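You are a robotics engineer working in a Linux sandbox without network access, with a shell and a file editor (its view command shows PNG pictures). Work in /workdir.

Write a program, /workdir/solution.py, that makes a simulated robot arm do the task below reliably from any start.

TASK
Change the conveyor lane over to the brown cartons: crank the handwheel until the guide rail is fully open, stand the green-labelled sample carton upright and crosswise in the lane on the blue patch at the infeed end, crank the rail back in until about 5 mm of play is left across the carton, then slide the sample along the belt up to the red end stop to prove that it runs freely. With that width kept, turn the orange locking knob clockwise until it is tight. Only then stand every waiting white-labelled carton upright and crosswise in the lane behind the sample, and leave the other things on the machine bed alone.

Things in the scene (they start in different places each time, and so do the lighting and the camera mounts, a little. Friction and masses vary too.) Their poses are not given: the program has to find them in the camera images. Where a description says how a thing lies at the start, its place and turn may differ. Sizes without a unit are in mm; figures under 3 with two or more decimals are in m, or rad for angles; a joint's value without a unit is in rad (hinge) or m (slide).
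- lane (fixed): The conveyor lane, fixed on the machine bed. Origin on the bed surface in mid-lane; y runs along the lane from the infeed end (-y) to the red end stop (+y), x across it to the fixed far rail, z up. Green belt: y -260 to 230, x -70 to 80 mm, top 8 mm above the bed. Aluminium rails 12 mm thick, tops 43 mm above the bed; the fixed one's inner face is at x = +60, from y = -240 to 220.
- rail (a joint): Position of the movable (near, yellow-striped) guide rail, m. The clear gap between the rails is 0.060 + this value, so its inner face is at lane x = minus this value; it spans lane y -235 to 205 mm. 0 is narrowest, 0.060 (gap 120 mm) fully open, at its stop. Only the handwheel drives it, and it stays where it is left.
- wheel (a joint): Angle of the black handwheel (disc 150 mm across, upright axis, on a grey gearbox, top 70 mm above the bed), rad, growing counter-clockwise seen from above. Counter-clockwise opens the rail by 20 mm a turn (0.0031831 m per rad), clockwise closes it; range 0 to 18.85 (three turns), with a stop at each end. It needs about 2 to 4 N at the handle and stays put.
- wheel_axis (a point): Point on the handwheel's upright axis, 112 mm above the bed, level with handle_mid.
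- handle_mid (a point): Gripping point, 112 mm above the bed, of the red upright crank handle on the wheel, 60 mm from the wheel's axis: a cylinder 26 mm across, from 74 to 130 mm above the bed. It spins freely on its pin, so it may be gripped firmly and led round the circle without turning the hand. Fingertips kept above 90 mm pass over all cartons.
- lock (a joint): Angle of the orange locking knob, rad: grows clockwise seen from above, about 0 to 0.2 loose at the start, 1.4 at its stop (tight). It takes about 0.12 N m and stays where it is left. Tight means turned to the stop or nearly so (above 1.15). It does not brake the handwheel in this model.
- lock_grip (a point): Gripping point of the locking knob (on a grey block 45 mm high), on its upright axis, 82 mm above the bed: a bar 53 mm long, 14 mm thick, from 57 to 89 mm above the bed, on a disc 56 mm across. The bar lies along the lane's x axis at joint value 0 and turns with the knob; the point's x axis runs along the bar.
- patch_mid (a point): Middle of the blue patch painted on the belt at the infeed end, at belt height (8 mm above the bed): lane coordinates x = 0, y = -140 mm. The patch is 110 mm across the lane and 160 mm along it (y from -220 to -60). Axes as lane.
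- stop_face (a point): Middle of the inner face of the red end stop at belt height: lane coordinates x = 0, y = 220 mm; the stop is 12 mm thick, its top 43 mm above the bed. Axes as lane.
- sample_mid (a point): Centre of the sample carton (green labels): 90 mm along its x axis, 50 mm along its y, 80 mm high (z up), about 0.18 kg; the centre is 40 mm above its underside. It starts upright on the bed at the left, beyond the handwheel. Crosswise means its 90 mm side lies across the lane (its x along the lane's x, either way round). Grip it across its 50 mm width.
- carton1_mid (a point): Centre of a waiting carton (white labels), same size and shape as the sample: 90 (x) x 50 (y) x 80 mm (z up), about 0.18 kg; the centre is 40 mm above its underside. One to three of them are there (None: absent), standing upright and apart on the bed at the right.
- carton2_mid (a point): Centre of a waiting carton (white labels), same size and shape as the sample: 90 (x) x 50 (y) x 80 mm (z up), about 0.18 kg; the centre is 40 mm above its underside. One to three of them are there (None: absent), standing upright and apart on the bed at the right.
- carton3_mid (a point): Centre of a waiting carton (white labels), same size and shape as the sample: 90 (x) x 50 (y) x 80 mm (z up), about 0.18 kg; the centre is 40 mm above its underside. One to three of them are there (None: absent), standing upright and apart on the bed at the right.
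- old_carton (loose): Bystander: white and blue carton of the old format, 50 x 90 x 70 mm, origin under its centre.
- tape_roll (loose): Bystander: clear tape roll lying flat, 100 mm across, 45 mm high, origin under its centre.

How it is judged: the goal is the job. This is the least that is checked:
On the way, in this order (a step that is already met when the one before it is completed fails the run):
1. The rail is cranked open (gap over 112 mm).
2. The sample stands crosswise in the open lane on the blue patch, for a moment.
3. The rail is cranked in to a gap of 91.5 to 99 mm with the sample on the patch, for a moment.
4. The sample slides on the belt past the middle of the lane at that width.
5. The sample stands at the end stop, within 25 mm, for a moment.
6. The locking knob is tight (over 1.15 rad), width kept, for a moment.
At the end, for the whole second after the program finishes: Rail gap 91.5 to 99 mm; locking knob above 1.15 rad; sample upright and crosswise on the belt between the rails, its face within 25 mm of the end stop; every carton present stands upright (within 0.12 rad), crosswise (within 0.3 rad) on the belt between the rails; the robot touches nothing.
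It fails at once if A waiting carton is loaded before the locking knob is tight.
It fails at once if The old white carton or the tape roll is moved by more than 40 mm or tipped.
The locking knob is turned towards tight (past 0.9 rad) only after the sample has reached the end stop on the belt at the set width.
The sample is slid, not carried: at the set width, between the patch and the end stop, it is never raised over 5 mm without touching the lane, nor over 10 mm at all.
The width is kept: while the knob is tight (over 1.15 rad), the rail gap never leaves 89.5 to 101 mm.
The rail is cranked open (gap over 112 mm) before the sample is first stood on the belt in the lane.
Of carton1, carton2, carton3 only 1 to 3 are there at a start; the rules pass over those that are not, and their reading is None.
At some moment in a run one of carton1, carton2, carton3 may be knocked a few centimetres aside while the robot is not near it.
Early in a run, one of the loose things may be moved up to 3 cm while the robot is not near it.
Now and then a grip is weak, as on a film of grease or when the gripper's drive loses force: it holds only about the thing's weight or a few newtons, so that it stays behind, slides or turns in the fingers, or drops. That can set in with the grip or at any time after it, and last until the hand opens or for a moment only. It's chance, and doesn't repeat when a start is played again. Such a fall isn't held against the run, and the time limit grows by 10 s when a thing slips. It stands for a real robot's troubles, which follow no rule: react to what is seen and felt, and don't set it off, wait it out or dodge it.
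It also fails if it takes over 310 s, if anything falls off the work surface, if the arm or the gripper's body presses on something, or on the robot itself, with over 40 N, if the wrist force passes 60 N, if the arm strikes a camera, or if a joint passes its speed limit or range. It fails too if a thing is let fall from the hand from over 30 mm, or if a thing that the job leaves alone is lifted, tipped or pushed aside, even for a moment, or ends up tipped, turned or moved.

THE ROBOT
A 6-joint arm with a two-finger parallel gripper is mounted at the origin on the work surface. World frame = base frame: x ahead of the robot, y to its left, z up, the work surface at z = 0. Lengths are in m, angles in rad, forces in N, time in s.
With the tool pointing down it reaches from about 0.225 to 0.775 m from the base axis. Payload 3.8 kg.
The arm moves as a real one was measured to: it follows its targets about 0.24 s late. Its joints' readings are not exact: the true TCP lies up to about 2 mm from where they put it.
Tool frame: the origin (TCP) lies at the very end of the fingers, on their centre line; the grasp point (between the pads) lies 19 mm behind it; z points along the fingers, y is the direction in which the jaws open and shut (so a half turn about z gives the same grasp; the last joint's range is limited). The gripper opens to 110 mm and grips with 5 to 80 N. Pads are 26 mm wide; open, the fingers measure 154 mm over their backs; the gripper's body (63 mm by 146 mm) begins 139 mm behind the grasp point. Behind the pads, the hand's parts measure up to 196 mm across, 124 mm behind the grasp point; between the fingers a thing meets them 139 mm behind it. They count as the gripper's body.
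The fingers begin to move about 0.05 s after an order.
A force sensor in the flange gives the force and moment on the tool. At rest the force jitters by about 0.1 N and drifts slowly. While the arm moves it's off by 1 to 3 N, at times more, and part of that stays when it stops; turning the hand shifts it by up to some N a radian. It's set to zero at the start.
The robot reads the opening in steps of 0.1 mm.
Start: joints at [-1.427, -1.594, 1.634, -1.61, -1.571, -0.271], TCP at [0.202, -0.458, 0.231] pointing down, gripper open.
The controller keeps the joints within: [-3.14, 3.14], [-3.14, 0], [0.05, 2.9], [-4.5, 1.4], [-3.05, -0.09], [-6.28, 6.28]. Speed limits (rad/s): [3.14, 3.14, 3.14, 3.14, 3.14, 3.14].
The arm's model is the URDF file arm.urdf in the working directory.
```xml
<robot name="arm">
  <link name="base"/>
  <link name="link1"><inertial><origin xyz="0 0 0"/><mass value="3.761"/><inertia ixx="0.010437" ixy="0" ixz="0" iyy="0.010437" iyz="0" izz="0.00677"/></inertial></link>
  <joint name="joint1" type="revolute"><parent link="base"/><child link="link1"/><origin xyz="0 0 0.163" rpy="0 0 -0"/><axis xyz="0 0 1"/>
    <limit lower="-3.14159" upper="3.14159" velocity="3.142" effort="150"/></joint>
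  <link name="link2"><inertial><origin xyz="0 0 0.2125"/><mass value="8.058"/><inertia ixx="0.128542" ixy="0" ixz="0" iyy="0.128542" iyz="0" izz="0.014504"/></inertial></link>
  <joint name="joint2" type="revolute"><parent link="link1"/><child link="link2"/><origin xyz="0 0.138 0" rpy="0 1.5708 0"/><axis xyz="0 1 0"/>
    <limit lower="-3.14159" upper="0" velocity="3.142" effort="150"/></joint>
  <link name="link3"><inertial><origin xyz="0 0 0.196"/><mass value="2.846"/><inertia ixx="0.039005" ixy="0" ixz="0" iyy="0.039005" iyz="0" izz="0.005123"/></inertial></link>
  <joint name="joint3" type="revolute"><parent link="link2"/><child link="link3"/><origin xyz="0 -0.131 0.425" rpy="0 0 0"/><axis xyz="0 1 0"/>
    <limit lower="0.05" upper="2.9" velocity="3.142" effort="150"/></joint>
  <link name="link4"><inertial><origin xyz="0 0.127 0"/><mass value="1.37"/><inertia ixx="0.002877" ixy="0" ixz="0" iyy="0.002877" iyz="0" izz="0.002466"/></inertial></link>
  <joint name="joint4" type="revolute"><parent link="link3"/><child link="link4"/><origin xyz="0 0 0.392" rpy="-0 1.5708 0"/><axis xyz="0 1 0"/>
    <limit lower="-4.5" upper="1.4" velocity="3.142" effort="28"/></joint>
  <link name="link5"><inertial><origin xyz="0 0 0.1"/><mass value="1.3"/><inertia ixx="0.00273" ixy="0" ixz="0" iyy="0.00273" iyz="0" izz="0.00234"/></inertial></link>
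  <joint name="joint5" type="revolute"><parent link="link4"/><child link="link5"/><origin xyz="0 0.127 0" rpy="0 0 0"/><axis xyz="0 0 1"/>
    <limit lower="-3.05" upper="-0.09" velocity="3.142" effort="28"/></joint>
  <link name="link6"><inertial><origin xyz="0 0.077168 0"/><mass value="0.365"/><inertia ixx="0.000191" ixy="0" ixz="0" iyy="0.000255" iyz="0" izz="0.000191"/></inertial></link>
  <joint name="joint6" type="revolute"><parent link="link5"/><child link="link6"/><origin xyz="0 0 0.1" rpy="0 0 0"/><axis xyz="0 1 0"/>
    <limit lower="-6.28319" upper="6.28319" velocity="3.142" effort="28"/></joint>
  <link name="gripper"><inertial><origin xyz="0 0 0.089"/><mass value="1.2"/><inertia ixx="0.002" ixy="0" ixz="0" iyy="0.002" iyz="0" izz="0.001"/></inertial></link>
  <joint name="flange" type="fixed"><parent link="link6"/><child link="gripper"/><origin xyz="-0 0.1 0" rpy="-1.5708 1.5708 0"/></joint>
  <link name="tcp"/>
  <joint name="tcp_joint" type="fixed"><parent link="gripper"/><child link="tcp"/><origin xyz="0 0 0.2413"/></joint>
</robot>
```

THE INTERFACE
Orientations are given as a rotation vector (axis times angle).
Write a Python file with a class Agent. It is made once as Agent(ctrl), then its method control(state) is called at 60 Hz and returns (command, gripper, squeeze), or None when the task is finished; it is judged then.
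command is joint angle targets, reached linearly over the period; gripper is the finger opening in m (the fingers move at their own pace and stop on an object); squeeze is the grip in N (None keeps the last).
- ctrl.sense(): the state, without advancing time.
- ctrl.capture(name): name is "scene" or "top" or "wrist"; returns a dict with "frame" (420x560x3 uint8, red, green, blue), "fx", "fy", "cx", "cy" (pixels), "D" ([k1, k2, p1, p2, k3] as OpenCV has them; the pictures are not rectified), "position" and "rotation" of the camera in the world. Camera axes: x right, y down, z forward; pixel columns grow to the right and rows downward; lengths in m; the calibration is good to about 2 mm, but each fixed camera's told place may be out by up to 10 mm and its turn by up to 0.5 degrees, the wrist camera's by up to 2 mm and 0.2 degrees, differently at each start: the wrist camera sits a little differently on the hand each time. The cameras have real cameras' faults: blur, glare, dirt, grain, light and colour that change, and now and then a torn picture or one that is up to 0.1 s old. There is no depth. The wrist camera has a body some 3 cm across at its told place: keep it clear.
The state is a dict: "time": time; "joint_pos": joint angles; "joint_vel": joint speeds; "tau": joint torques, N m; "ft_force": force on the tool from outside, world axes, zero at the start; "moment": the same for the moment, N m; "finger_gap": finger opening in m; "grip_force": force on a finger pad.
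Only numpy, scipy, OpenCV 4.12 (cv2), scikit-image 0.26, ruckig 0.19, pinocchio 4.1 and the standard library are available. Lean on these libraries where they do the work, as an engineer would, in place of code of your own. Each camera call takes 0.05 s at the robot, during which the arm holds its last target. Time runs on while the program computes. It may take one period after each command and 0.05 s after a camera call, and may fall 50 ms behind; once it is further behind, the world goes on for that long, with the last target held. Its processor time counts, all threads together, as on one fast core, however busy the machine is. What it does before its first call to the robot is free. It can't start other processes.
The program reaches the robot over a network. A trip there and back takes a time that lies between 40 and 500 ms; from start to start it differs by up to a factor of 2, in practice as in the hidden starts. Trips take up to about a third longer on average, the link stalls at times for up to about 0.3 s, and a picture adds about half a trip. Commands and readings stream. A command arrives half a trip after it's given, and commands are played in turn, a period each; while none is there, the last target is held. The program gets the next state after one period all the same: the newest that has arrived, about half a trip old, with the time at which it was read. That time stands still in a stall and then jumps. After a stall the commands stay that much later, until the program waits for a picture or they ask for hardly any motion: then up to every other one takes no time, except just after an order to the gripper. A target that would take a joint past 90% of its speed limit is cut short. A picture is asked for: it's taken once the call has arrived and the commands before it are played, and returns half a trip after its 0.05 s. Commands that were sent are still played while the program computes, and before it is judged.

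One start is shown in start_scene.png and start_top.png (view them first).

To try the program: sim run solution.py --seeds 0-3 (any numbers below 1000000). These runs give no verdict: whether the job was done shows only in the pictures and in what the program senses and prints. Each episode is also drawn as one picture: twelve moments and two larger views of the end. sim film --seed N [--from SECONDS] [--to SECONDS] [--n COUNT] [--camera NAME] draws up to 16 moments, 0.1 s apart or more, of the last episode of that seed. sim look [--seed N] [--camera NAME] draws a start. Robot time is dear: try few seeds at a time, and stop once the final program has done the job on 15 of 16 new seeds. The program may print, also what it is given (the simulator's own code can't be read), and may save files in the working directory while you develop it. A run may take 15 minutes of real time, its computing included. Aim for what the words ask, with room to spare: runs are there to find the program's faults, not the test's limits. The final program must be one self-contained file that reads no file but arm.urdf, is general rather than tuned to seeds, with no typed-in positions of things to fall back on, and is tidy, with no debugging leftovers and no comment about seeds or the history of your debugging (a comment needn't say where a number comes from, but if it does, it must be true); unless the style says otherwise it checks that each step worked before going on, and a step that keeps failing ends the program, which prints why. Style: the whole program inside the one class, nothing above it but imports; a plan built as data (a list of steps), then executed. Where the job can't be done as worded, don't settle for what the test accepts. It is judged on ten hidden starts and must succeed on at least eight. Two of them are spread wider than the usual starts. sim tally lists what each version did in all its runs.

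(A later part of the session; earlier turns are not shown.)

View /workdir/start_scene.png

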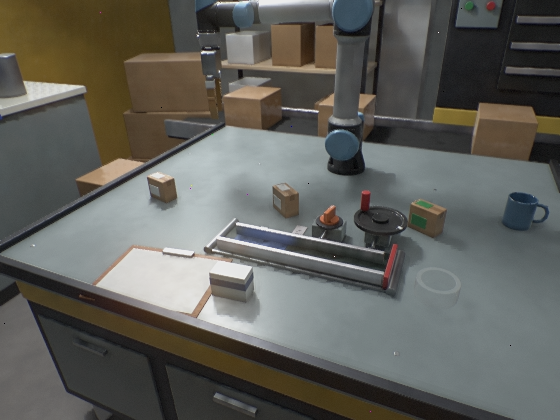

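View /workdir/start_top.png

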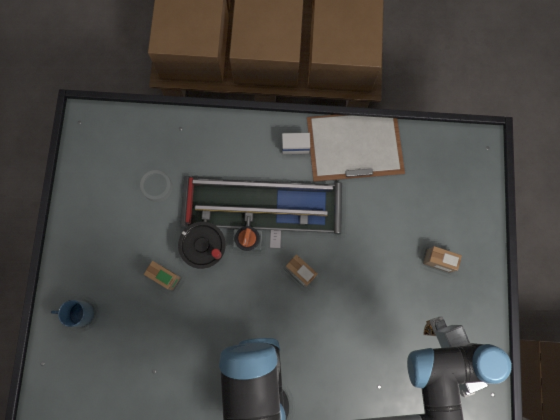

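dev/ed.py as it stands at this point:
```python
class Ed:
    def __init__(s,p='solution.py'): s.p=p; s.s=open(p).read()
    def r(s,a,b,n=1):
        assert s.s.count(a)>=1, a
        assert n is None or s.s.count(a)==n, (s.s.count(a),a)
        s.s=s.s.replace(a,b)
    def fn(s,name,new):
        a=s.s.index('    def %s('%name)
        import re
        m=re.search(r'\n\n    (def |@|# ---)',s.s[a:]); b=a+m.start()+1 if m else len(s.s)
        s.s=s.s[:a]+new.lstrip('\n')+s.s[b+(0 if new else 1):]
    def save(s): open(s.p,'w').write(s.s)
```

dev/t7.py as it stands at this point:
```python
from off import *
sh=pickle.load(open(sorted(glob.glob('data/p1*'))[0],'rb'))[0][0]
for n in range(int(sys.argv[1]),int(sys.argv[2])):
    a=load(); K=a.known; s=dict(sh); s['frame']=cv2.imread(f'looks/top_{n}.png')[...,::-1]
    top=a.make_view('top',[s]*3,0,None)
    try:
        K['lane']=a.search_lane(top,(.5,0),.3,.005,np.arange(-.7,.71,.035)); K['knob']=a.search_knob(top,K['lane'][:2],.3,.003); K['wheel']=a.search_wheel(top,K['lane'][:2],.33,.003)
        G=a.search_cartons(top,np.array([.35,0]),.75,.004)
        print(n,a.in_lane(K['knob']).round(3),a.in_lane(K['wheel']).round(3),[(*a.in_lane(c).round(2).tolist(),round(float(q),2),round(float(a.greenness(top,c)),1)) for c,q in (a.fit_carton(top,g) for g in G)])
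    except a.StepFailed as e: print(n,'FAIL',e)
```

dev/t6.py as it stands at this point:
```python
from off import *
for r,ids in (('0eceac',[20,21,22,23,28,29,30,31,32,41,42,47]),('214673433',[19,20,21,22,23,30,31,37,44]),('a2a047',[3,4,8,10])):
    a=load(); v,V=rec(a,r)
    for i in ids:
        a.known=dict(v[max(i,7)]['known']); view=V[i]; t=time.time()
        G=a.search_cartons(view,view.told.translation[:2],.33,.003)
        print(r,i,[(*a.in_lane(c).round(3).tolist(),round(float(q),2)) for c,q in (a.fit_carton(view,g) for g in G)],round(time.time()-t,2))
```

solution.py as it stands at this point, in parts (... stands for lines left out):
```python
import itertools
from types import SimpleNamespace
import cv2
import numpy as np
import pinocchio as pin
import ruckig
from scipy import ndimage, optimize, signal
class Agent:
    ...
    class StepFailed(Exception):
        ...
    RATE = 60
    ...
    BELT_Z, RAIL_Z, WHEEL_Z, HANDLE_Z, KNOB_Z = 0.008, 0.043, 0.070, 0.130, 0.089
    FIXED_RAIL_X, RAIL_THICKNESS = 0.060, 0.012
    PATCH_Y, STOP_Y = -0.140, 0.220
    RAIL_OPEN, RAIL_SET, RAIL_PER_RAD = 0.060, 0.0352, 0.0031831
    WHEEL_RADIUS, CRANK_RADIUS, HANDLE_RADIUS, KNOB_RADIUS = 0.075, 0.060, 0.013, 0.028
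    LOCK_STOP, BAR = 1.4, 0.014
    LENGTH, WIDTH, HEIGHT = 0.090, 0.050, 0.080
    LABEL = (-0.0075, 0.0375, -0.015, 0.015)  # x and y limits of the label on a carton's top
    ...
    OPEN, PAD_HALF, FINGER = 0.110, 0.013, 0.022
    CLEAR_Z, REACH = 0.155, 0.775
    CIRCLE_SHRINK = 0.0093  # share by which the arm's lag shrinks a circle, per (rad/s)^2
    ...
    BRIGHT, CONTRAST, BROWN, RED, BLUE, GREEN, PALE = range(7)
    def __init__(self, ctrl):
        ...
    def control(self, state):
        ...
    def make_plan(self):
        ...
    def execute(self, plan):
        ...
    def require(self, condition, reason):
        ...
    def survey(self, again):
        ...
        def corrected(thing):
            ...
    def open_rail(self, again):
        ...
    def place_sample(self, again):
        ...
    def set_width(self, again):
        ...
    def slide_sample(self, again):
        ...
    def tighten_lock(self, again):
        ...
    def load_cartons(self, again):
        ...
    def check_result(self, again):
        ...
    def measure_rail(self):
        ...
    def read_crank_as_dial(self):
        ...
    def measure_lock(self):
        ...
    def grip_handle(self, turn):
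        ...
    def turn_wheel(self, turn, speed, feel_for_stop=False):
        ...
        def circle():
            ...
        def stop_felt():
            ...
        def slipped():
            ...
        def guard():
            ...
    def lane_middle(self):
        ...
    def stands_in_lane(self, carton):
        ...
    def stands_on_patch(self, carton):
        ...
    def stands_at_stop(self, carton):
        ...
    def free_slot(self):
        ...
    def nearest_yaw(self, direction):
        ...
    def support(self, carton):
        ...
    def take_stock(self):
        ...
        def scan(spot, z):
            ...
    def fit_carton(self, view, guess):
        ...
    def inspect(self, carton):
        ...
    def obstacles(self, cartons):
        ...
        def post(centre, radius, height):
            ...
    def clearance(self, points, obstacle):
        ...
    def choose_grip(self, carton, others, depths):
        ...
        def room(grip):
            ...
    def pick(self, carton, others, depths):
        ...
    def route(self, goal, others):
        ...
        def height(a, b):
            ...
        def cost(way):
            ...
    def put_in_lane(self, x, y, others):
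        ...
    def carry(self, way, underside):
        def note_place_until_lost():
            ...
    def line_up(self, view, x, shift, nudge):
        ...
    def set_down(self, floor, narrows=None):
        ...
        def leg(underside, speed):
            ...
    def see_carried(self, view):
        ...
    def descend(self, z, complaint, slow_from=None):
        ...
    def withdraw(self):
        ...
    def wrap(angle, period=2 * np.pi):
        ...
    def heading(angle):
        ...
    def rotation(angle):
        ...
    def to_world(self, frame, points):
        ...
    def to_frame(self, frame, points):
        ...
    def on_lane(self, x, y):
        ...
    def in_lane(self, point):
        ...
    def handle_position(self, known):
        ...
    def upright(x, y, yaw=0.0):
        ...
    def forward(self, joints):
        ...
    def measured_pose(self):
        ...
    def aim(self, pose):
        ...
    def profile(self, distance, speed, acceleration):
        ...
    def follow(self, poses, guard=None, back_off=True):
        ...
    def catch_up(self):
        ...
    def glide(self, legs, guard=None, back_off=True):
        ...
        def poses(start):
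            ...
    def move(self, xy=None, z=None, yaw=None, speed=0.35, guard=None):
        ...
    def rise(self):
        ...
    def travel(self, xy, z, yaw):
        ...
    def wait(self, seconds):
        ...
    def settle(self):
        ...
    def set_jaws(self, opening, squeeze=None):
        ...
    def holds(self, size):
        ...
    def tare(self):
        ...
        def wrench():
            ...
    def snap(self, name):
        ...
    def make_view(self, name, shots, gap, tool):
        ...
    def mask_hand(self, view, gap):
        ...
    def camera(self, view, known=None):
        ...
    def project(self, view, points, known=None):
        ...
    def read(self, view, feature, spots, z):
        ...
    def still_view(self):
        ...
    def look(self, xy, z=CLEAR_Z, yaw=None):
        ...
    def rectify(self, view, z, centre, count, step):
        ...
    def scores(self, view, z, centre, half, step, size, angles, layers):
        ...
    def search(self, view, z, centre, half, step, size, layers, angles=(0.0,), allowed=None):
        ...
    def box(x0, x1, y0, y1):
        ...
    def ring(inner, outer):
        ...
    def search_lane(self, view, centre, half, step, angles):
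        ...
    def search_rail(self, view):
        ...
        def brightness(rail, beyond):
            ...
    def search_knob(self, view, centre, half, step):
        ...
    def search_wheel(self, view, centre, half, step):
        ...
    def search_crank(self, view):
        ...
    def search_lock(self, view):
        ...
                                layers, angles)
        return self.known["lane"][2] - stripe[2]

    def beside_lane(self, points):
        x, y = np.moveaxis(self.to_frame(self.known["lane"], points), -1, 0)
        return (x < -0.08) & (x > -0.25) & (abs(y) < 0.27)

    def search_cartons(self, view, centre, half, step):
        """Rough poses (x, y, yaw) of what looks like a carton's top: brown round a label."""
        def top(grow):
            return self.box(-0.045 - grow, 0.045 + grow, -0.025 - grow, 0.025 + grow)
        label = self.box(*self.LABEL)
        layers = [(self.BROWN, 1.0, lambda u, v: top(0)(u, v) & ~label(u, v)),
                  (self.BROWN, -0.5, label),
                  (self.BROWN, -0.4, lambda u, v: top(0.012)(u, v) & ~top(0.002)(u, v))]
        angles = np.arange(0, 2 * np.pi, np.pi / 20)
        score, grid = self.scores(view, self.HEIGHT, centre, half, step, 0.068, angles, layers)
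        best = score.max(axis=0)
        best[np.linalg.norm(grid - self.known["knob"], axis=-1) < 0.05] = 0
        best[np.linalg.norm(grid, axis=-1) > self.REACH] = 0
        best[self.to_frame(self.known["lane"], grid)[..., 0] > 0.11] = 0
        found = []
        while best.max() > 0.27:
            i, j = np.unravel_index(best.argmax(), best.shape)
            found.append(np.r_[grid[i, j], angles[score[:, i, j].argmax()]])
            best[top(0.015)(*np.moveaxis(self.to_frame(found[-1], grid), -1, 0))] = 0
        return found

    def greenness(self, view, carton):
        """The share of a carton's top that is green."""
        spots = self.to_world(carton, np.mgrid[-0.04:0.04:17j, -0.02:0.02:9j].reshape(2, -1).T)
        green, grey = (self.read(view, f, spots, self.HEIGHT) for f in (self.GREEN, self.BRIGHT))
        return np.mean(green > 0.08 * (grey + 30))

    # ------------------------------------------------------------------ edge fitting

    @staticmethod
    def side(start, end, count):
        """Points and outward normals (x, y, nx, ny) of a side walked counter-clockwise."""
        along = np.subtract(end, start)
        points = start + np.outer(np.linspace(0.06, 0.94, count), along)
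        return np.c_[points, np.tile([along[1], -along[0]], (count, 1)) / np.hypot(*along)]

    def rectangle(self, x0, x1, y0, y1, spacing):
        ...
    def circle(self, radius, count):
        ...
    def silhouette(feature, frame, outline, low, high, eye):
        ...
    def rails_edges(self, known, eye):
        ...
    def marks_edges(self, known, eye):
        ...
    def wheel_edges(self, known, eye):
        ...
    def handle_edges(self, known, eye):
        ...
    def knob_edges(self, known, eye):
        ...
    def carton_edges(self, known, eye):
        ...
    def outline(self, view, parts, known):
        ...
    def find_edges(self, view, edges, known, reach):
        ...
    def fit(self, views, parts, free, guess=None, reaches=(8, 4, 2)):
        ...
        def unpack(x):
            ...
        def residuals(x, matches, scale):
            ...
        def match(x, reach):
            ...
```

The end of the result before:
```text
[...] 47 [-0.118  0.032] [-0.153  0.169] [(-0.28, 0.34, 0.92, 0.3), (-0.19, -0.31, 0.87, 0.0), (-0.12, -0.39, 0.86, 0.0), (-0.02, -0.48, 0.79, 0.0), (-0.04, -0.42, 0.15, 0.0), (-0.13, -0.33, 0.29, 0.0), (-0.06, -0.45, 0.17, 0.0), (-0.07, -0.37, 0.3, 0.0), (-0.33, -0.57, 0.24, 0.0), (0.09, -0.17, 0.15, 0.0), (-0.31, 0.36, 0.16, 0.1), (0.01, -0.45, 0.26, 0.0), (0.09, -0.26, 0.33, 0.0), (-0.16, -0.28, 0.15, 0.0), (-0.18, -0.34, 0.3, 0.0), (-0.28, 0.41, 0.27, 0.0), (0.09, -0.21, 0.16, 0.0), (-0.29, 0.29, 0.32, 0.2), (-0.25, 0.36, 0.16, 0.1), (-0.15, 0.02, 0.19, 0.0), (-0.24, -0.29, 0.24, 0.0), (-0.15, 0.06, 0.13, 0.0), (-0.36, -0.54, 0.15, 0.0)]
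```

```bash
cd /workdir; cat > dev/e5.py <<'E'
from ed import *
e=Ed()
e.fn('search_cartons','''
    def search_cartons(self, view, centre, half, step):
        """The upright cartons in a view, as (pose, quality of the fit).

        Whatever is brown round a label is tried, the likeliest first, against a carton's outline.
        """
        def top(grow):
            return self.box(-0.045 - grow, 0.045 + grow, -0.025 - grow, 0.025 + grow)
        label = self.box(*self.LABEL)
        layers = [(self.BROWN, 1.0, lambda u, v: top(0)(u, v) & ~label(u, v)),
                  (self.BROWN, -0.5, label),
                  (self.BROWN, -0.5, lambda u, v: top(0.012)(u, v) & ~top(0.002)(u, v))]
        angles = np.arange(0, 2 * np.pi, np.pi / 20)
        score, grid = self.scores(view, self.HEIGHT + 0.003, centre, half, step, 0.068, angles, layers)
        best = score.max(axis=0)
        best[np.linalg.norm(grid - self.known["knob"], axis=-1) < 0.05] = 0
        best[np.linalg.norm(grid, axis=-1) > self.REACH] = 0
        best[self.to_frame(self.known["lane"], grid)[..., 0] > 0.11] = 0
        found = []
        for _ in range(12):
            if best.max() < 0.3:
                break
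            i, j = np.unravel_index(best.argmax(), best.shape)
            carton, quality = self.fit_carton(view, np.r_[grid[i, j], angles[score[:, i, j].argmax()]])
            print(' (%.2f q%.2f %s)'%(best.max(),quality,self.in_lane(carton).round(2)),end='')
            best[np.linalg.norm(grid - grid[i, j], axis=-1) < 0.02] = 0
            if quality > 0.55:
                found.append((carton, quality))
                best[top(0.022)(*np.moveaxis(self.to_frame(carton, grid), -1, 0))] = 0
        return found
''')
e.save()
E
python dev/e5.py; sed -i 's/^        print(r,i,.*/        print(" <-",r,i)/' dev/t6.py; sed -i 's/^        print(n,a.in_lane.*/        print(" <-",n)/' dev/t7.py; python dev/t6.py; python dev/t7.py 0 48 | sed 's/ \[[^]]*\]//g'
```

```text
 (0.77 q0.92 [-0.03 -0.35]) (0.43 q0.98 [-0.26 -0.24]) (0.39 q0.09 [-0.23 -0.19]) (0.39 q0.09 [-0.07 -0.28]) (0.38 q0.17 [ 0.11 -0.13]) (0.38 q0.15 [ 0.02 -0.32]) (0.37 q0.10 [-0.03 -0.27]) (0.35 q0.07 [-0.23 -0.19]) (0.34 q0.13 [-0.03 -0.29]) (0.33 q0.03 [-0.19 -0.22]) (0.31 q0.28 [ 0.11 -0.1 ]) (0.31 q0.17 [ 0.07 -0.12]) <- 0eceac 20
 (0.65 q0.73 [-0.19 -0.29]) (0.59 q0.62 [-0.26 -0.24]) (0.53 q1.00 [-0.03 -0.35]) (0.45 q0.18 [-0.09 -0.32]) (0.36 q0.07 [-0.1  -0.34]) (0.32 q0.06 [-0.08 -0.31]) (0.30 q0.07 [-0.08 -0.39]) <- 0eceac 21
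 (0.71 q0.97 [-0.26 -0.24]) (0.68 q0.56 [-0.19 -0.29]) (0.31 q0.26 [-0.19 -0.25]) <- 0eceac 22
 (0.46 q0.65 [-0.02 -0.31]) (0.44 q0.00 [-0.11 -0.28]) (0.41 q0.09 [-0.13 -0.23]) (0.38 q0.03 [-0.14 -0.24]) (0.38 q0.07 [-0.09 -0.27]) (0.38 q0.03 [-0.15 -0.26]) (0.33 q0.05 [-0.11 -0.23]) (0.30 q0.38 [ 0.02 -0.37]) <- 0eceac 23
 (0.68 q0.88 [0.01 0.1 ]) (0.44 q0.98 [-0.26 -0.24]) (0.41 q0.08 [0.   0.05]) (0.40 q0.06 [-0.25 -0.2 ]) (0.39 q0.17 [-0.02  0.04]) (0.38 q0.07 [ 0.1  -0.12]) (0.37 q0.11 [-0.23 -0.19]) (0.34 q0.00 [-0.19 -0.22]) (0.33 q0.06 [-0.2  -0.19]) (0.32 q0.07 [0.03 0.05]) (0.31 q0.14 [ 0.07 -0.12]) (0.31 q0.26 [ 0.11 -0.1 ]) <- 0eceac 28
 (0.65 q0.72 [-0.19 -0.29]) (0.58 q0.60 [-0.26 -0.24]) <- 0eceac 29
 (0.90 q1.00 [0.01 0.1 ]) (0.74 q0.74 [0.01 0.19]) (0.40 q0.14 [ 0.11 -0.09]) (0.37 q0.08 [-0.07  0.06]) (0.35 q0.13 [-0.07  0.04]) (0.32 q0.15 [-0.05  0.1 ]) (0.31 q0.21 [-0.02  0.05]) (0.31 q0.11 [-0.07  0.01]) (0.31 q0.07 [-0.1   0.08]) (0.31 q0.14 [ 0.09 -0.04]) (0.30 q0.10 [ 0.07 -0.08]) <- 0eceac 30
 (0.41 q0.11 [0.03 0.1 ]) (0.39 q0.41 [0.03 0.05]) (0.33 q0.09 [-0.13 -0.27]) (0.33 q0.09 [0.01 0.05]) (0.32 q0.20 [-0.08 -0.26]) (0.30 q0.06 [-0.13 -0.25]) <- 0eceac 31
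 (0.74 q0.94 [-0.26 -0.24]) (0.69 q0.75 [-0.19 -0.29]) (0.30 q0.15 [-0.25 -0.29]) <- 0eceac 32
 (0.87 q1.00 [ 0.01 -0.07]) (0.69 q0.90 [0.01 0.1 ]) (0.44 q0.27 [-0.01  0.05]) (0.43 q0.98 [-0.26 -0.24]) (0.41 q0.38 [0.03 0.04]) (0.40 q0.11 [-0.23 -0.19]) (0.38 q0.07 [ 0.1  -0.13]) (0.36 q0.14 [-0.02  0.05]) (0.36 q0.07 [-0.23 -0.19]) (0.36 q0.29 [-0.05 -0.06]) (0.35 q0.11 [0.04 0.04]) (0.33 q0.03 [-0.19 -0.22]) <- 0eceac 41
 (0.63 q0.67 [-0.26 -0.24]) (0.34 q0.11 [-0.19 -0.24]) <- 0eceac 42
 (0.87 q1.00 [ 0.01 -0.07]) (0.86 q0.78 [ 0.01 -0.17]) (0.71 q0.89 [0.01 0.1 ]) (0.44 q0.23 [-0.01  0.04]) (0.41 q0.38 [0.03 0.04]) (0.38 q0.11 [ 0.1  -0.13]) (0.36 q0.13 [-0.03  0.05]) (0.35 q0.28 [-0.05 -0.06]) (0.35 q0.14 [0.04 0.04]) (0.31 q0.13 [ 0.09 -0.08]) (0.31 q0.28 [ 0.11 -0.1 ]) <- 0eceac 47
 (0.67 q0.82 [0.01 0.19]) (0.41 q0.07 [ 0.11 -0.13]) (0.36 q0.12 [-0.08 -0.01]) (0.36 q0.09 [ 0.08 -0.15]) (0.35 q0.08 [0.02 0.14]) (0.34 q0.06 [ 0.09 -0.31]) (0.34 q0.17 [-0.    0.14]) (0.33 q0.10 [ 0.09 -0.13]) (0.31 q0.08 [-0.12 -0.02]) (0.31 q0.01 [-0.01  0.1 ]) (0.31 q0.42 [0.04 0.13]) (0.30 q0.10 [ 0.08 -0.22]) <- 214673433 19
 (0.55 q0.98 [-0.13 -0.5 ]) (0.54 q0.85 [-0.29 -0.34]) (0.44 q0.16 [-0.21 -0.36]) (0.42 q0.17 [-0.09 -0.46]) (0.38 q0.16 [-0.21 -0.37]) (0.37 q0.11 [-0.11 -0.45]) (0.37 q0.13 [-0.08 -0.47]) (0.34 q0.04 [-0.21 -0.31]) (0.33 q0.02 [-0.16 -0.24]) (0.32 q0.14 [ 0.06 -0.23]) (0.31 q0.06 [-0.13 -0.44]) (0.31 q0.16 [-0.18 -0.26]) <- 214673433 20
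 (0.65 q0.88 [-0.18 -0.23]) (0.64 q0.61 [-0.29 -0.34]) (0.49 q1.00 [-0.14 -0.5 ]) (0.42 q0.06 [-0.18 -0.44]) (0.40 q0.06 [-0.14 -0.44]) (0.39 q0.09 [-0.09 -0.47]) (0.36 q0.08 [-0.2  -0.47]) (0.34 q0.07 [-0.12 -0.45]) (0.33 q0.07 [-0.17 -0.43]) (0.32 q0.09 [-0.23 -0.36]) (0.32 q0.10 [-0.11 -0.02]) (0.32 q0.11 [-0.17 -0.3 ]) <- 214673433 21
 (0.65 q1.00 [-0.14 -0.5 ]) (0.58 q0.93 [-0.18 -0.23]) (0.45 q0.19 [-0.17 -0.32]) (0.41 q0.05 [-0.15 -0.31]) (0.39 q0.03 [-0.19 -0.3 ]) (0.31 q0.03 [-0.14 -0.3 ]) (0.31 q0.12 [-0.08 -0.53]) <- 214673433 22
 (0.61 q0.91 [-0.18 -0.23]) (0.39 q0.14 [-0.14 -0.18]) (0.39 q0.10 [-0.13 -0.28]) (0.39 q0.24 [0.01 0.14]) (0.38 q0.29 [0.03 0.1 ]) (0.37 q0.17 [ 0.1  -0.18]) (0.36 q0.11 [-0.11 -0.24]) (0.35 q0.16 [-0.12 -0.24]) (0.35 q0.27 [-0.12 -0.21]) (0.34 q0.15 [0.03 0.08]) (0.33 q0.11 [-0.03  0.11]) (0.31 q0.07 [ 0.1  -0.15]) <- 214673433 23
 (0.67 q0.77 [0.01 0.19]) (0.43 q0.23 [0.07 0.04]) (0.42 q0.36 [ 0.04 -0.  ]) (0.42 q0.07 [ 0.11 -0.13]) (0.39 q0.18 [0.07 0.05]) (0.38 q0.13 [-0.01  0.1 ]) (0.38 q0.07 [0.06 0.01]) (0.38 q0.10 [0.02 0.  ]) (0.37 q0.47 [0.04 0.07]) (0.36 q0.11 [-0.08 -0.01]) (0.36 q0.08 [ 0.08 -0.16]) (0.34 q0.03 [ 0.09 -0.32]) <- 214673433 30
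 (0.55 q1.00 [-0.13 -0.5 ]) (0.54 q0.86 [-0.29 -0.34]) (0.43 q0.17 [-0.21 -0.36]) (0.42 q0.13 [-0.09 -0.46]) (0.38 q0.13 [-0.21 -0.37]) (0.37 q0.05 [-0.12 -0.46]) (0.37 q0.11 [-0.08 -0.47]) (0.36 q0.11 [-0.12 -0.44]) (0.36 q0.05 [-0.21 -0.33]) (0.32 q0.20 [ 0.07 -0.23]) (0.31 q0.04 [-0.14 -0.43]) <- 214673433 31
 (0.67 q0.78 [0.01 0.19]) (0.46 q0.99 [ 0.01 -0.07]) (0.43 q0.23 [0.07 0.04]) (0.41 q0.07 [ 0.11 -0.13]) (0.39 q0.10 [0.06 0.05]) (0.38 q0.11 [-0.01  0.1 ]) (0.37 q0.47 [0.04 0.07]) (0.37 q0.15 [ 0.05 -0.  ]) (0.36 q0.07 [ 0.08 -0.17]) (0.35 q0.10 [-0.08 -0.01]) (0.34 q0.07 [0.01 0.15]) (0.34 q0.03 [ 0.09 -0.31]) <- 214673433 37
 (0.67 q0.74 [0.01 0.19]) (0.48 q0.97 [ 0.01 -0.17]) (0.46 q1.00 [ 0.01 -0.07]) (0.43 q0.23 [0.07 0.04]) (0.41 q0.08 [ 0.11 -0.13]) (0.39 q0.10 [0.06 0.05]) (0.37 q0.47 [0.04 0.07]) (0.37 q0.11 [-0.01  0.1 ]) (0.37 q0.15 [ 0.05 -0.  ]) (0.36 q0.14 [-0.08 -0.  ]) (0.35 q0.10 [0.02 0.15]) (0.35 q0.51 [ 0.04 -0.13]) <- 214673433 44
 (0.40 q0.04 [-0.14  0.08]) (0.37 q0.14 [-0.12  0.08]) (0.33 q0.15 [-0.09  0.08]) (0.31 q0.06 [-0.16  0.06]) <- a2a047 3
 (0.38 q0.17 [-0.14  0.31]) (0.34 q0.11 [-0.15  0.28]) (0.32 q0.08 [-0.11  0.29]) (0.31 q0.05 [-0.12  0.27]) (0.31 q0.15 [-0.11  0.08]) <- a2a047 4
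 (0.85 q0.86 [-0.16  0.34]) <- a2a047 8
 (0.86 q0.95 [-0.16  0.34]) <- a2a047 10
 (0.75 q0.87) (0.72 q1.00) (0.68 q1.00) (0.42 q0.28) (0.41 q0.17) (0.40 q0.23) (0.38 q0.16) (0.38 q0.12) (0.37 q0.31) (0.37 q0.20) (0.37 q0.27) (0.34 q0.28) <- 0
 (0.72 q0.78) (0.72 q0.76) (0.69 q0.86) (0.66 q0.82) (0.40 q0.19) (0.40 q0.21) (0.38 q0.27) (0.38 q0.41) (0.37 q0.15) (0.36 q0.11) (0.36 q0.30) (0.35 q0.35) <- 1
 (0.75 q0.70) (0.71 q0.87) (0.68 q0.76) (0.68 q0.84) (0.45 q0.55) (0.42 q0.38) (0.41 q0.24) (0.40 q0.43) (0.39 q0.28) (0.38 q0.32) (0.38 q0.34) (0.36 q0.38) <- 2
 (0.77 q0.70) (0.73 q0.84) (0.41 q0.30) (0.39 q0.15) (0.38 q0.19) (0.38 q0.15) (0.38 q0.29) (0.37 q0.17) (0.37 q0.16) (0.37 q0.20) (0.37 q0.20) (0.36 q0.16) <- 3
 (0.74 q0.73) (0.71 q0.79) (0.67 q1.00) (0.42 q0.06) (0.41 q0.17) (0.41 q0.07) (0.41 q0.00) (0.38 q0.05) (0.38 q0.18) (0.37 q0.16) (0.37 q0.03) (0.36 q0.08) <- 4
 (0.80 q0.82) (0.68 q0.88) (0.66 q0.91) (0.60 q0.96) (0.43 q0.28) (0.42 q0.19) (0.41 q0.13) (0.41 q0.34) (0.38 q0.20) (0.38 q0.22) (0.37 q0.37) (0.37 q0.20) <- 5
 (0.75 q0.77) (0.65 q0.81) (0.64 q0.79) (0.57 q0.90) (0.47 q0.46) (0.39 q0.36) (0.38 q0.31) (0.38 q0.37) (0.38 q0.48) (0.36 q0.40) (0.36 q0.42) (0.35 q0.40) <- 6
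 (0.75 q1.00) (0.74 q0.88) (0.69 q0.80) (0.48 q0.40) (0.44 q0.31) (0.41 q0.41) (0.39 q0.43) (0.38 q0.13) (0.37 q0.00) (0.37 q0.33) (0.36 q0.16) (0.35 q0.08) <- 7
 (0.74 q0.81) (0.73 q0.78) (0.71 q0.88) (0.63 q0.85) (0.46 q0.29) (0.40 q0.34) (0.37 q0.10) (0.37 q0.35) (0.36 q0.17) (0.36 q0.17) (0.34 q0.16) (0.33 q0.39) <- 8
 (0.82 q0.91) (0.77 q0.79) (0.40 q0.38) (0.40 q0.37) (0.40 q0.37) (0.38 q0.47) (0.38 q0.30) (0.37 q0.35) (0.36 q0.63) (0.34 q0.37) (0.33 q0.23) (0.33 q0.43) <- 9
 (0.76 q0.70) (0.71 q0.88) (0.64 q0.69) (0.40 q0.21) (0.39 q0.20) (0.37 q0.12) (0.37 q0.15) (0.37 q0.17) (0.37 q0.27) (0.37 q0.26) (0.36 q0.38) (0.36 q0.20) <- 10
 (0.76 q0.82) (0.64 q0.90) (0.54 q0.70) (0.32 q0.29) (0.30 q0.38) <- 11
 (0.77 q0.79) (0.75 q1.00) (0.38 q0.27) (0.37 q0.18) (0.35 q0.27) (0.34 q0.22) (0.34 q0.17) (0.34 q0.11) (0.34 q0.12) (0.33 q0.13) (0.33 q0.13) (0.33 q0.21) <- 12
 (0.77 q0.67) (0.72 q0.94) (0.68 q0.98) (0.40 q0.37) (0.37 q0.50) (0.37 q0.42) (0.35 q0.40) (0.35 q0.34) (0.35 q0.36) (0.34 q0.31) (0.33 q0.36) (0.32 q0.40) <- 13
 (0.80 q0.88) (0.79 q0.76) (0.79 q0.89) (0.38 q0.10) (0.37 q0.18) (0.36 q0.16) (0.35 q0.10) (0.34 q0.13) (0.34 q0.09) (0.34 q0.07) (0.33 q0.15) (0.33 q0.11) <- 14
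 (0.77 q0.88) (0.76 q0.70) (0.72 q0.88) (0.43 q0.09) (0.40 q0.31) (0.38 q0.19) (0.37 q0.16) (0.36 q0.16) (0.35 q0.14) (0.35 q0.11) (0.34 q0.18) (0.34 q0.35) <- 15
 (0.83 q0.78) (0.79 q0.81) (0.77 q0.72) (0.75 q1.00) (0.48 q0.34) (0.41 q0.52) (0.36 q0.32) (0.33 q0.33) (0.33 q0.43) (0.32 q0.42) (0.31 q0.38) (0.30 q0.46) <- 16
 (0.82 q0.68) (0.71 q0.85) (0.67 q0.77) (0.63 q0.86) (0.48 q0.36) (0.43 q0.21) (0.41 q0.18) (0.39 q0.12) (0.38 q0.24) (0.38 q0.08) (0.37 q0.34) (0.36 q0.07) <- 17
 (0.75 q1.00) (0.70 q0.90) (0.68 q0.76) (0.64 q1.00) (0.49 q0.27) (0.47 q0.28) (0.42 q0.19) (0.41 q0.21) (0.38 q0.15) (0.37 q0.17) (0.36 q0.09) (0.36 q0.35) <- 18
 (0.74 q0.80) (0.71 q0.66) (0.65 q0.78) (0.43 q0.08) (0.39 q0.35) (0.37 q0.10) (0.35 q0.09) (0.34 q0.16) (0.34 q0.33) (0.34 q0.16) (0.33 q0.41) (0.33 q0.16) <- 19
 (0.78 q0.71) (0.77 q0.83) (0.73 q0.70) (0.38 q0.13) (0.38 q0.33) (0.38 q0.13) (0.37 q0.35) (0.36 q0.14) (0.35 q0.12) (0.35 q0.09) (0.35 q0.18) (0.35 q0.06) <- 20
 (0.75 q1.00) (0.69 q0.88) (0.63 q0.78) (0.61 q0.78) (0.44 q0.46) (0.41 q0.36) (0.41 q0.07) (0.40 q0.46) (0.40 q0.12) (0.40 q0.37) (0.39 q0.13) (0.37 q0.17) <- 21
 (0.77 q0.98) (0.71 q0.85) (0.48 q0.77) (0.43 q0.37) (0.43 q0.28) (0.43 q0.22) (0.41 q0.11) (0.39 q0.13) (0.39 q0.18) (0.39 q0.19) (0.39 q0.29) (0.38 q0.27) <- 22
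 (0.75 q0.78) (0.63 q0.73) (0.38 q0.17) (0.37 q0.15) (0.37 q0.15) (0.37 q0.11) (0.35 q0.19) (0.35 q0.08) (0.35 q0.16) (0.35 q0.07) (0.35 q0.15) (0.35 q0.22) <- 23
 (0.81 q0.70) (0.74 q0.87) (0.67 q0.74) (0.66 q0.90) (0.44 q0.24) (0.41 q0.19) (0.40 q0.14) (0.39 q0.16) (0.39 q0.18) (0.39 q0.10) (0.38 q0.24) (0.37 q0.18) <- 24
 (0.73 q0.78) (0.67 q0.88) (0.64 q0.93) (0.44 q0.31) (0.39 q0.31) (0.36 q0.24) (0.34 q0.31) (0.34 q0.40) (0.33 q0.29) (0.33 q0.33) (0.32 q0.30) (0.32 q0.31) <- 25
 (0.83 q0.67) (0.69 q0.82) (0.39 q0.08) (0.38 q0.14) (0.37 q0.20) (0.36 q0.08) (0.35 q0.08) (0.35 q0.12) (0.35 q0.08) (0.35 q0.08) (0.35 q0.07) (0.35 q0.11) <- 26
 (0.80 q0.78) (0.77 q0.78) (0.74 q0.76) (0.72 q0.74) (0.39 q0.07) (0.39 q0.21) (0.38 q0.15) (0.38 q0.14) (0.37 q0.27) (0.36 q0.06) (0.35 q0.17) (0.35 q0.10) <- 27
 (0.76 q1.00) (0.72 q0.94) (0.72 q0.77) (0.48 q0.19) (0.45 q0.35) (0.41 q0.46) (0.38 q0.12) (0.35 q0.26) (0.34 q0.35) (0.31 q0.38) (0.31 q0.08) (0.31 q0.22) <- 28
 (0.73 q0.93) (0.69 q0.93) (0.62 q1.00) (0.61 q1.00) (0.44 q0.10) (0.43 q0.14) (0.42 q0.18) (0.40 q0.16) (0.39 q0.13) (0.38 q0.15) (0.37 q0.19) (0.37 q0.29) <- 29
 (0.80 q0.88) (0.74 q0.85) (0.73 q0.88) (0.43 q0.17) (0.36 q0.27) (0.35 q0.06) (0.34 q0.17) (0.34 q0.10) (0.34 q0.17) (0.33 q0.29) (0.32 q0.13) (0.32 q0.24) <- 30
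 (0.80 q0.85) (0.76 q0.97) (0.74 q0.88) (0.47 q0.41) (0.38 q0.43) (0.35 q0.27) (0.34 q0.41) (0.33 q0.40) (0.33 q0.27) (0.31 q0.37) (0.31 q0.40) (0.31 q0.43) <- 31
 (0.81 q0.67) (0.81 q0.73) (0.76 q0.79) (0.45 q0.26) (0.43 q0.11) (0.38 q0.18) (0.37 q0.15) (0.35 q0.19) (0.35 q0.29) (0.34 q0.04) (0.34 q0.22) (0.34 q0.21) <- 32
 (0.79 q0.83) (0.65 q0.85) (0.43 q0.20) (0.41 q0.17) (0.41 q0.16) (0.38 q0.21) (0.38 q0.15) (0.37 q0.24) (0.36 q0.13) (0.35 q0.23) (0.35 q0.16) (0.35 q0.30) <- 33
 (0.73 q0.79) (0.65 q0.71) (0.40 q0.17) (0.37 q0.16) (0.36 q0.13) (0.36 q0.21) (0.36 q0.16) (0.36 q0.23) (0.35 q0.03) (0.35 q0.15) (0.34 q0.31) (0.34 q0.12) <- 34
 (0.74 q0.82) (0.61 q0.88) (0.39 q0.14) (0.39 q0.07) (0.38 q0.18) (0.38 q0.20) (0.37 q0.19) (0.36 q0.17) (0.36 q0.22) (0.35 q0.19) (0.35 q0.08) (0.35 q0.08) <- 35
 (0.75 q0.72) (0.73 q0.76) (0.69 q0.80) (0.69 q0.86) (0.45 q0.30) (0.40 q0.14) (0.38 q0.08) (0.38 q0.31) (0.37 q0.12) (0.37 q0.21) (0.36 q0.28) (0.36 q0.33) <- 36
 (0.81 q0.88) (0.78 q0.91) (0.76 q1.00) (0.48 q0.28) (0.44 q0.29) (0.41 q0.16) (0.40 q0.06) (0.40 q0.28) (0.39 q0.16) (0.39 q0.16) (0.36 q0.23) (0.36 q0.18) <- 37
 (0.74 q0.79) (0.69 q0.67) (0.62 q1.00) (0.41 q0.14) (0.40 q0.15) (0.38 q0.09) (0.38 q0.14) (0.36 q0.11) (0.35 q0.18) (0.35 q0.10) (0.35 q0.17) (0.35 q0.22) <- 38
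 (0.74 q0.74) (0.66 q0.94) (0.63 q0.78) (0.54 q0.92) (0.38 q0.18) (0.37 q0.10) (0.37 q0.17) (0.36 q0.11) (0.34 q0.08) (0.34 q0.19) (0.34 q0.09) (0.34 q0.32) <- 39
 (0.76 q0.73) (0.73 q0.84) (0.71 q0.87) (0.70 q1.00) (0.42 q0.20) (0.42 q0.28) (0.41 q0.17) (0.40 q0.17) (0.39 q0.18) (0.39 q0.36) (0.38 q0.28) (0.37 q0.08) <- 40
 (0.77 q0.78) (0.66 q0.88) (0.40 q0.13) (0.36 q0.07) (0.34 q0.23) (0.34 q0.30) (0.34 q0.22) (0.33 q0.06) (0.32 q0.22) (0.32 q0.17) (0.32 q0.27) (0.32 q0.15) <- 41
 (0.78 q0.85) (0.72 q0.65) (0.71 q0.78) (0.63 q0.82) (0.39 q0.26) (0.38 q0.14) (0.37 q0.16) (0.36 q0.15) (0.36 q0.15) (0.35 q0.06) (0.35 q0.15) (0.35 q0.26) <- 42
 (0.81 q0.89) (0.70 q0.85) (0.70 q1.00) (0.64 q1.00) (0.43 q0.20) (0.41 q0.16) (0.41 q0.36) (0.39 q0.15) (0.39 q0.22) (0.38 q0.22) (0.38 q0.28) (0.38 q0.32) <- 43
 (0.80 q0.74) (0.69 q1.00) (0.43 q0.21) (0.41 q0.29) (0.39 q0.16) (0.39 q0.20) (0.37 q0.31) (0.35 q0.27) (0.34 q0.16) (0.34 q0.19) (0.33 q0.13) (0.31 q0.09) <- 44
 (0.78 q0.78) (0.73 q1.00) (0.69 q1.00) (0.46 q0.37) (0.38 q0.28) (0.37 q0.41) (0.36 q0.11) (0.35 q0.16) (0.35 q0.17) (0.35 q0.21) (0.35 q0.19) (0.34 q0.19) <- 45
 (0.74 q0.94) (0.71 q0.78) (0.70 q0.82) (0.50 q0.32) (0.39 q0.16) (0.37 q0.18) (0.34 q0.23) (0.34 q0.20) (0.33 q0.12) (0.33 q0.30) (0.33 q0.09) (0.33 q0.13) <- 46
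 (0.78 q0.92) (0.77 q0.87) (0.73 q0.86) (0.72 q0.79) (0.43 q0.18) (0.40 q0.29) (0.38 q0.26) (0.38 q0.24) (0.37 q0.12) (0.35 q0.18) (0.35 q0.24) (0.34 q0.30) <- 47
```

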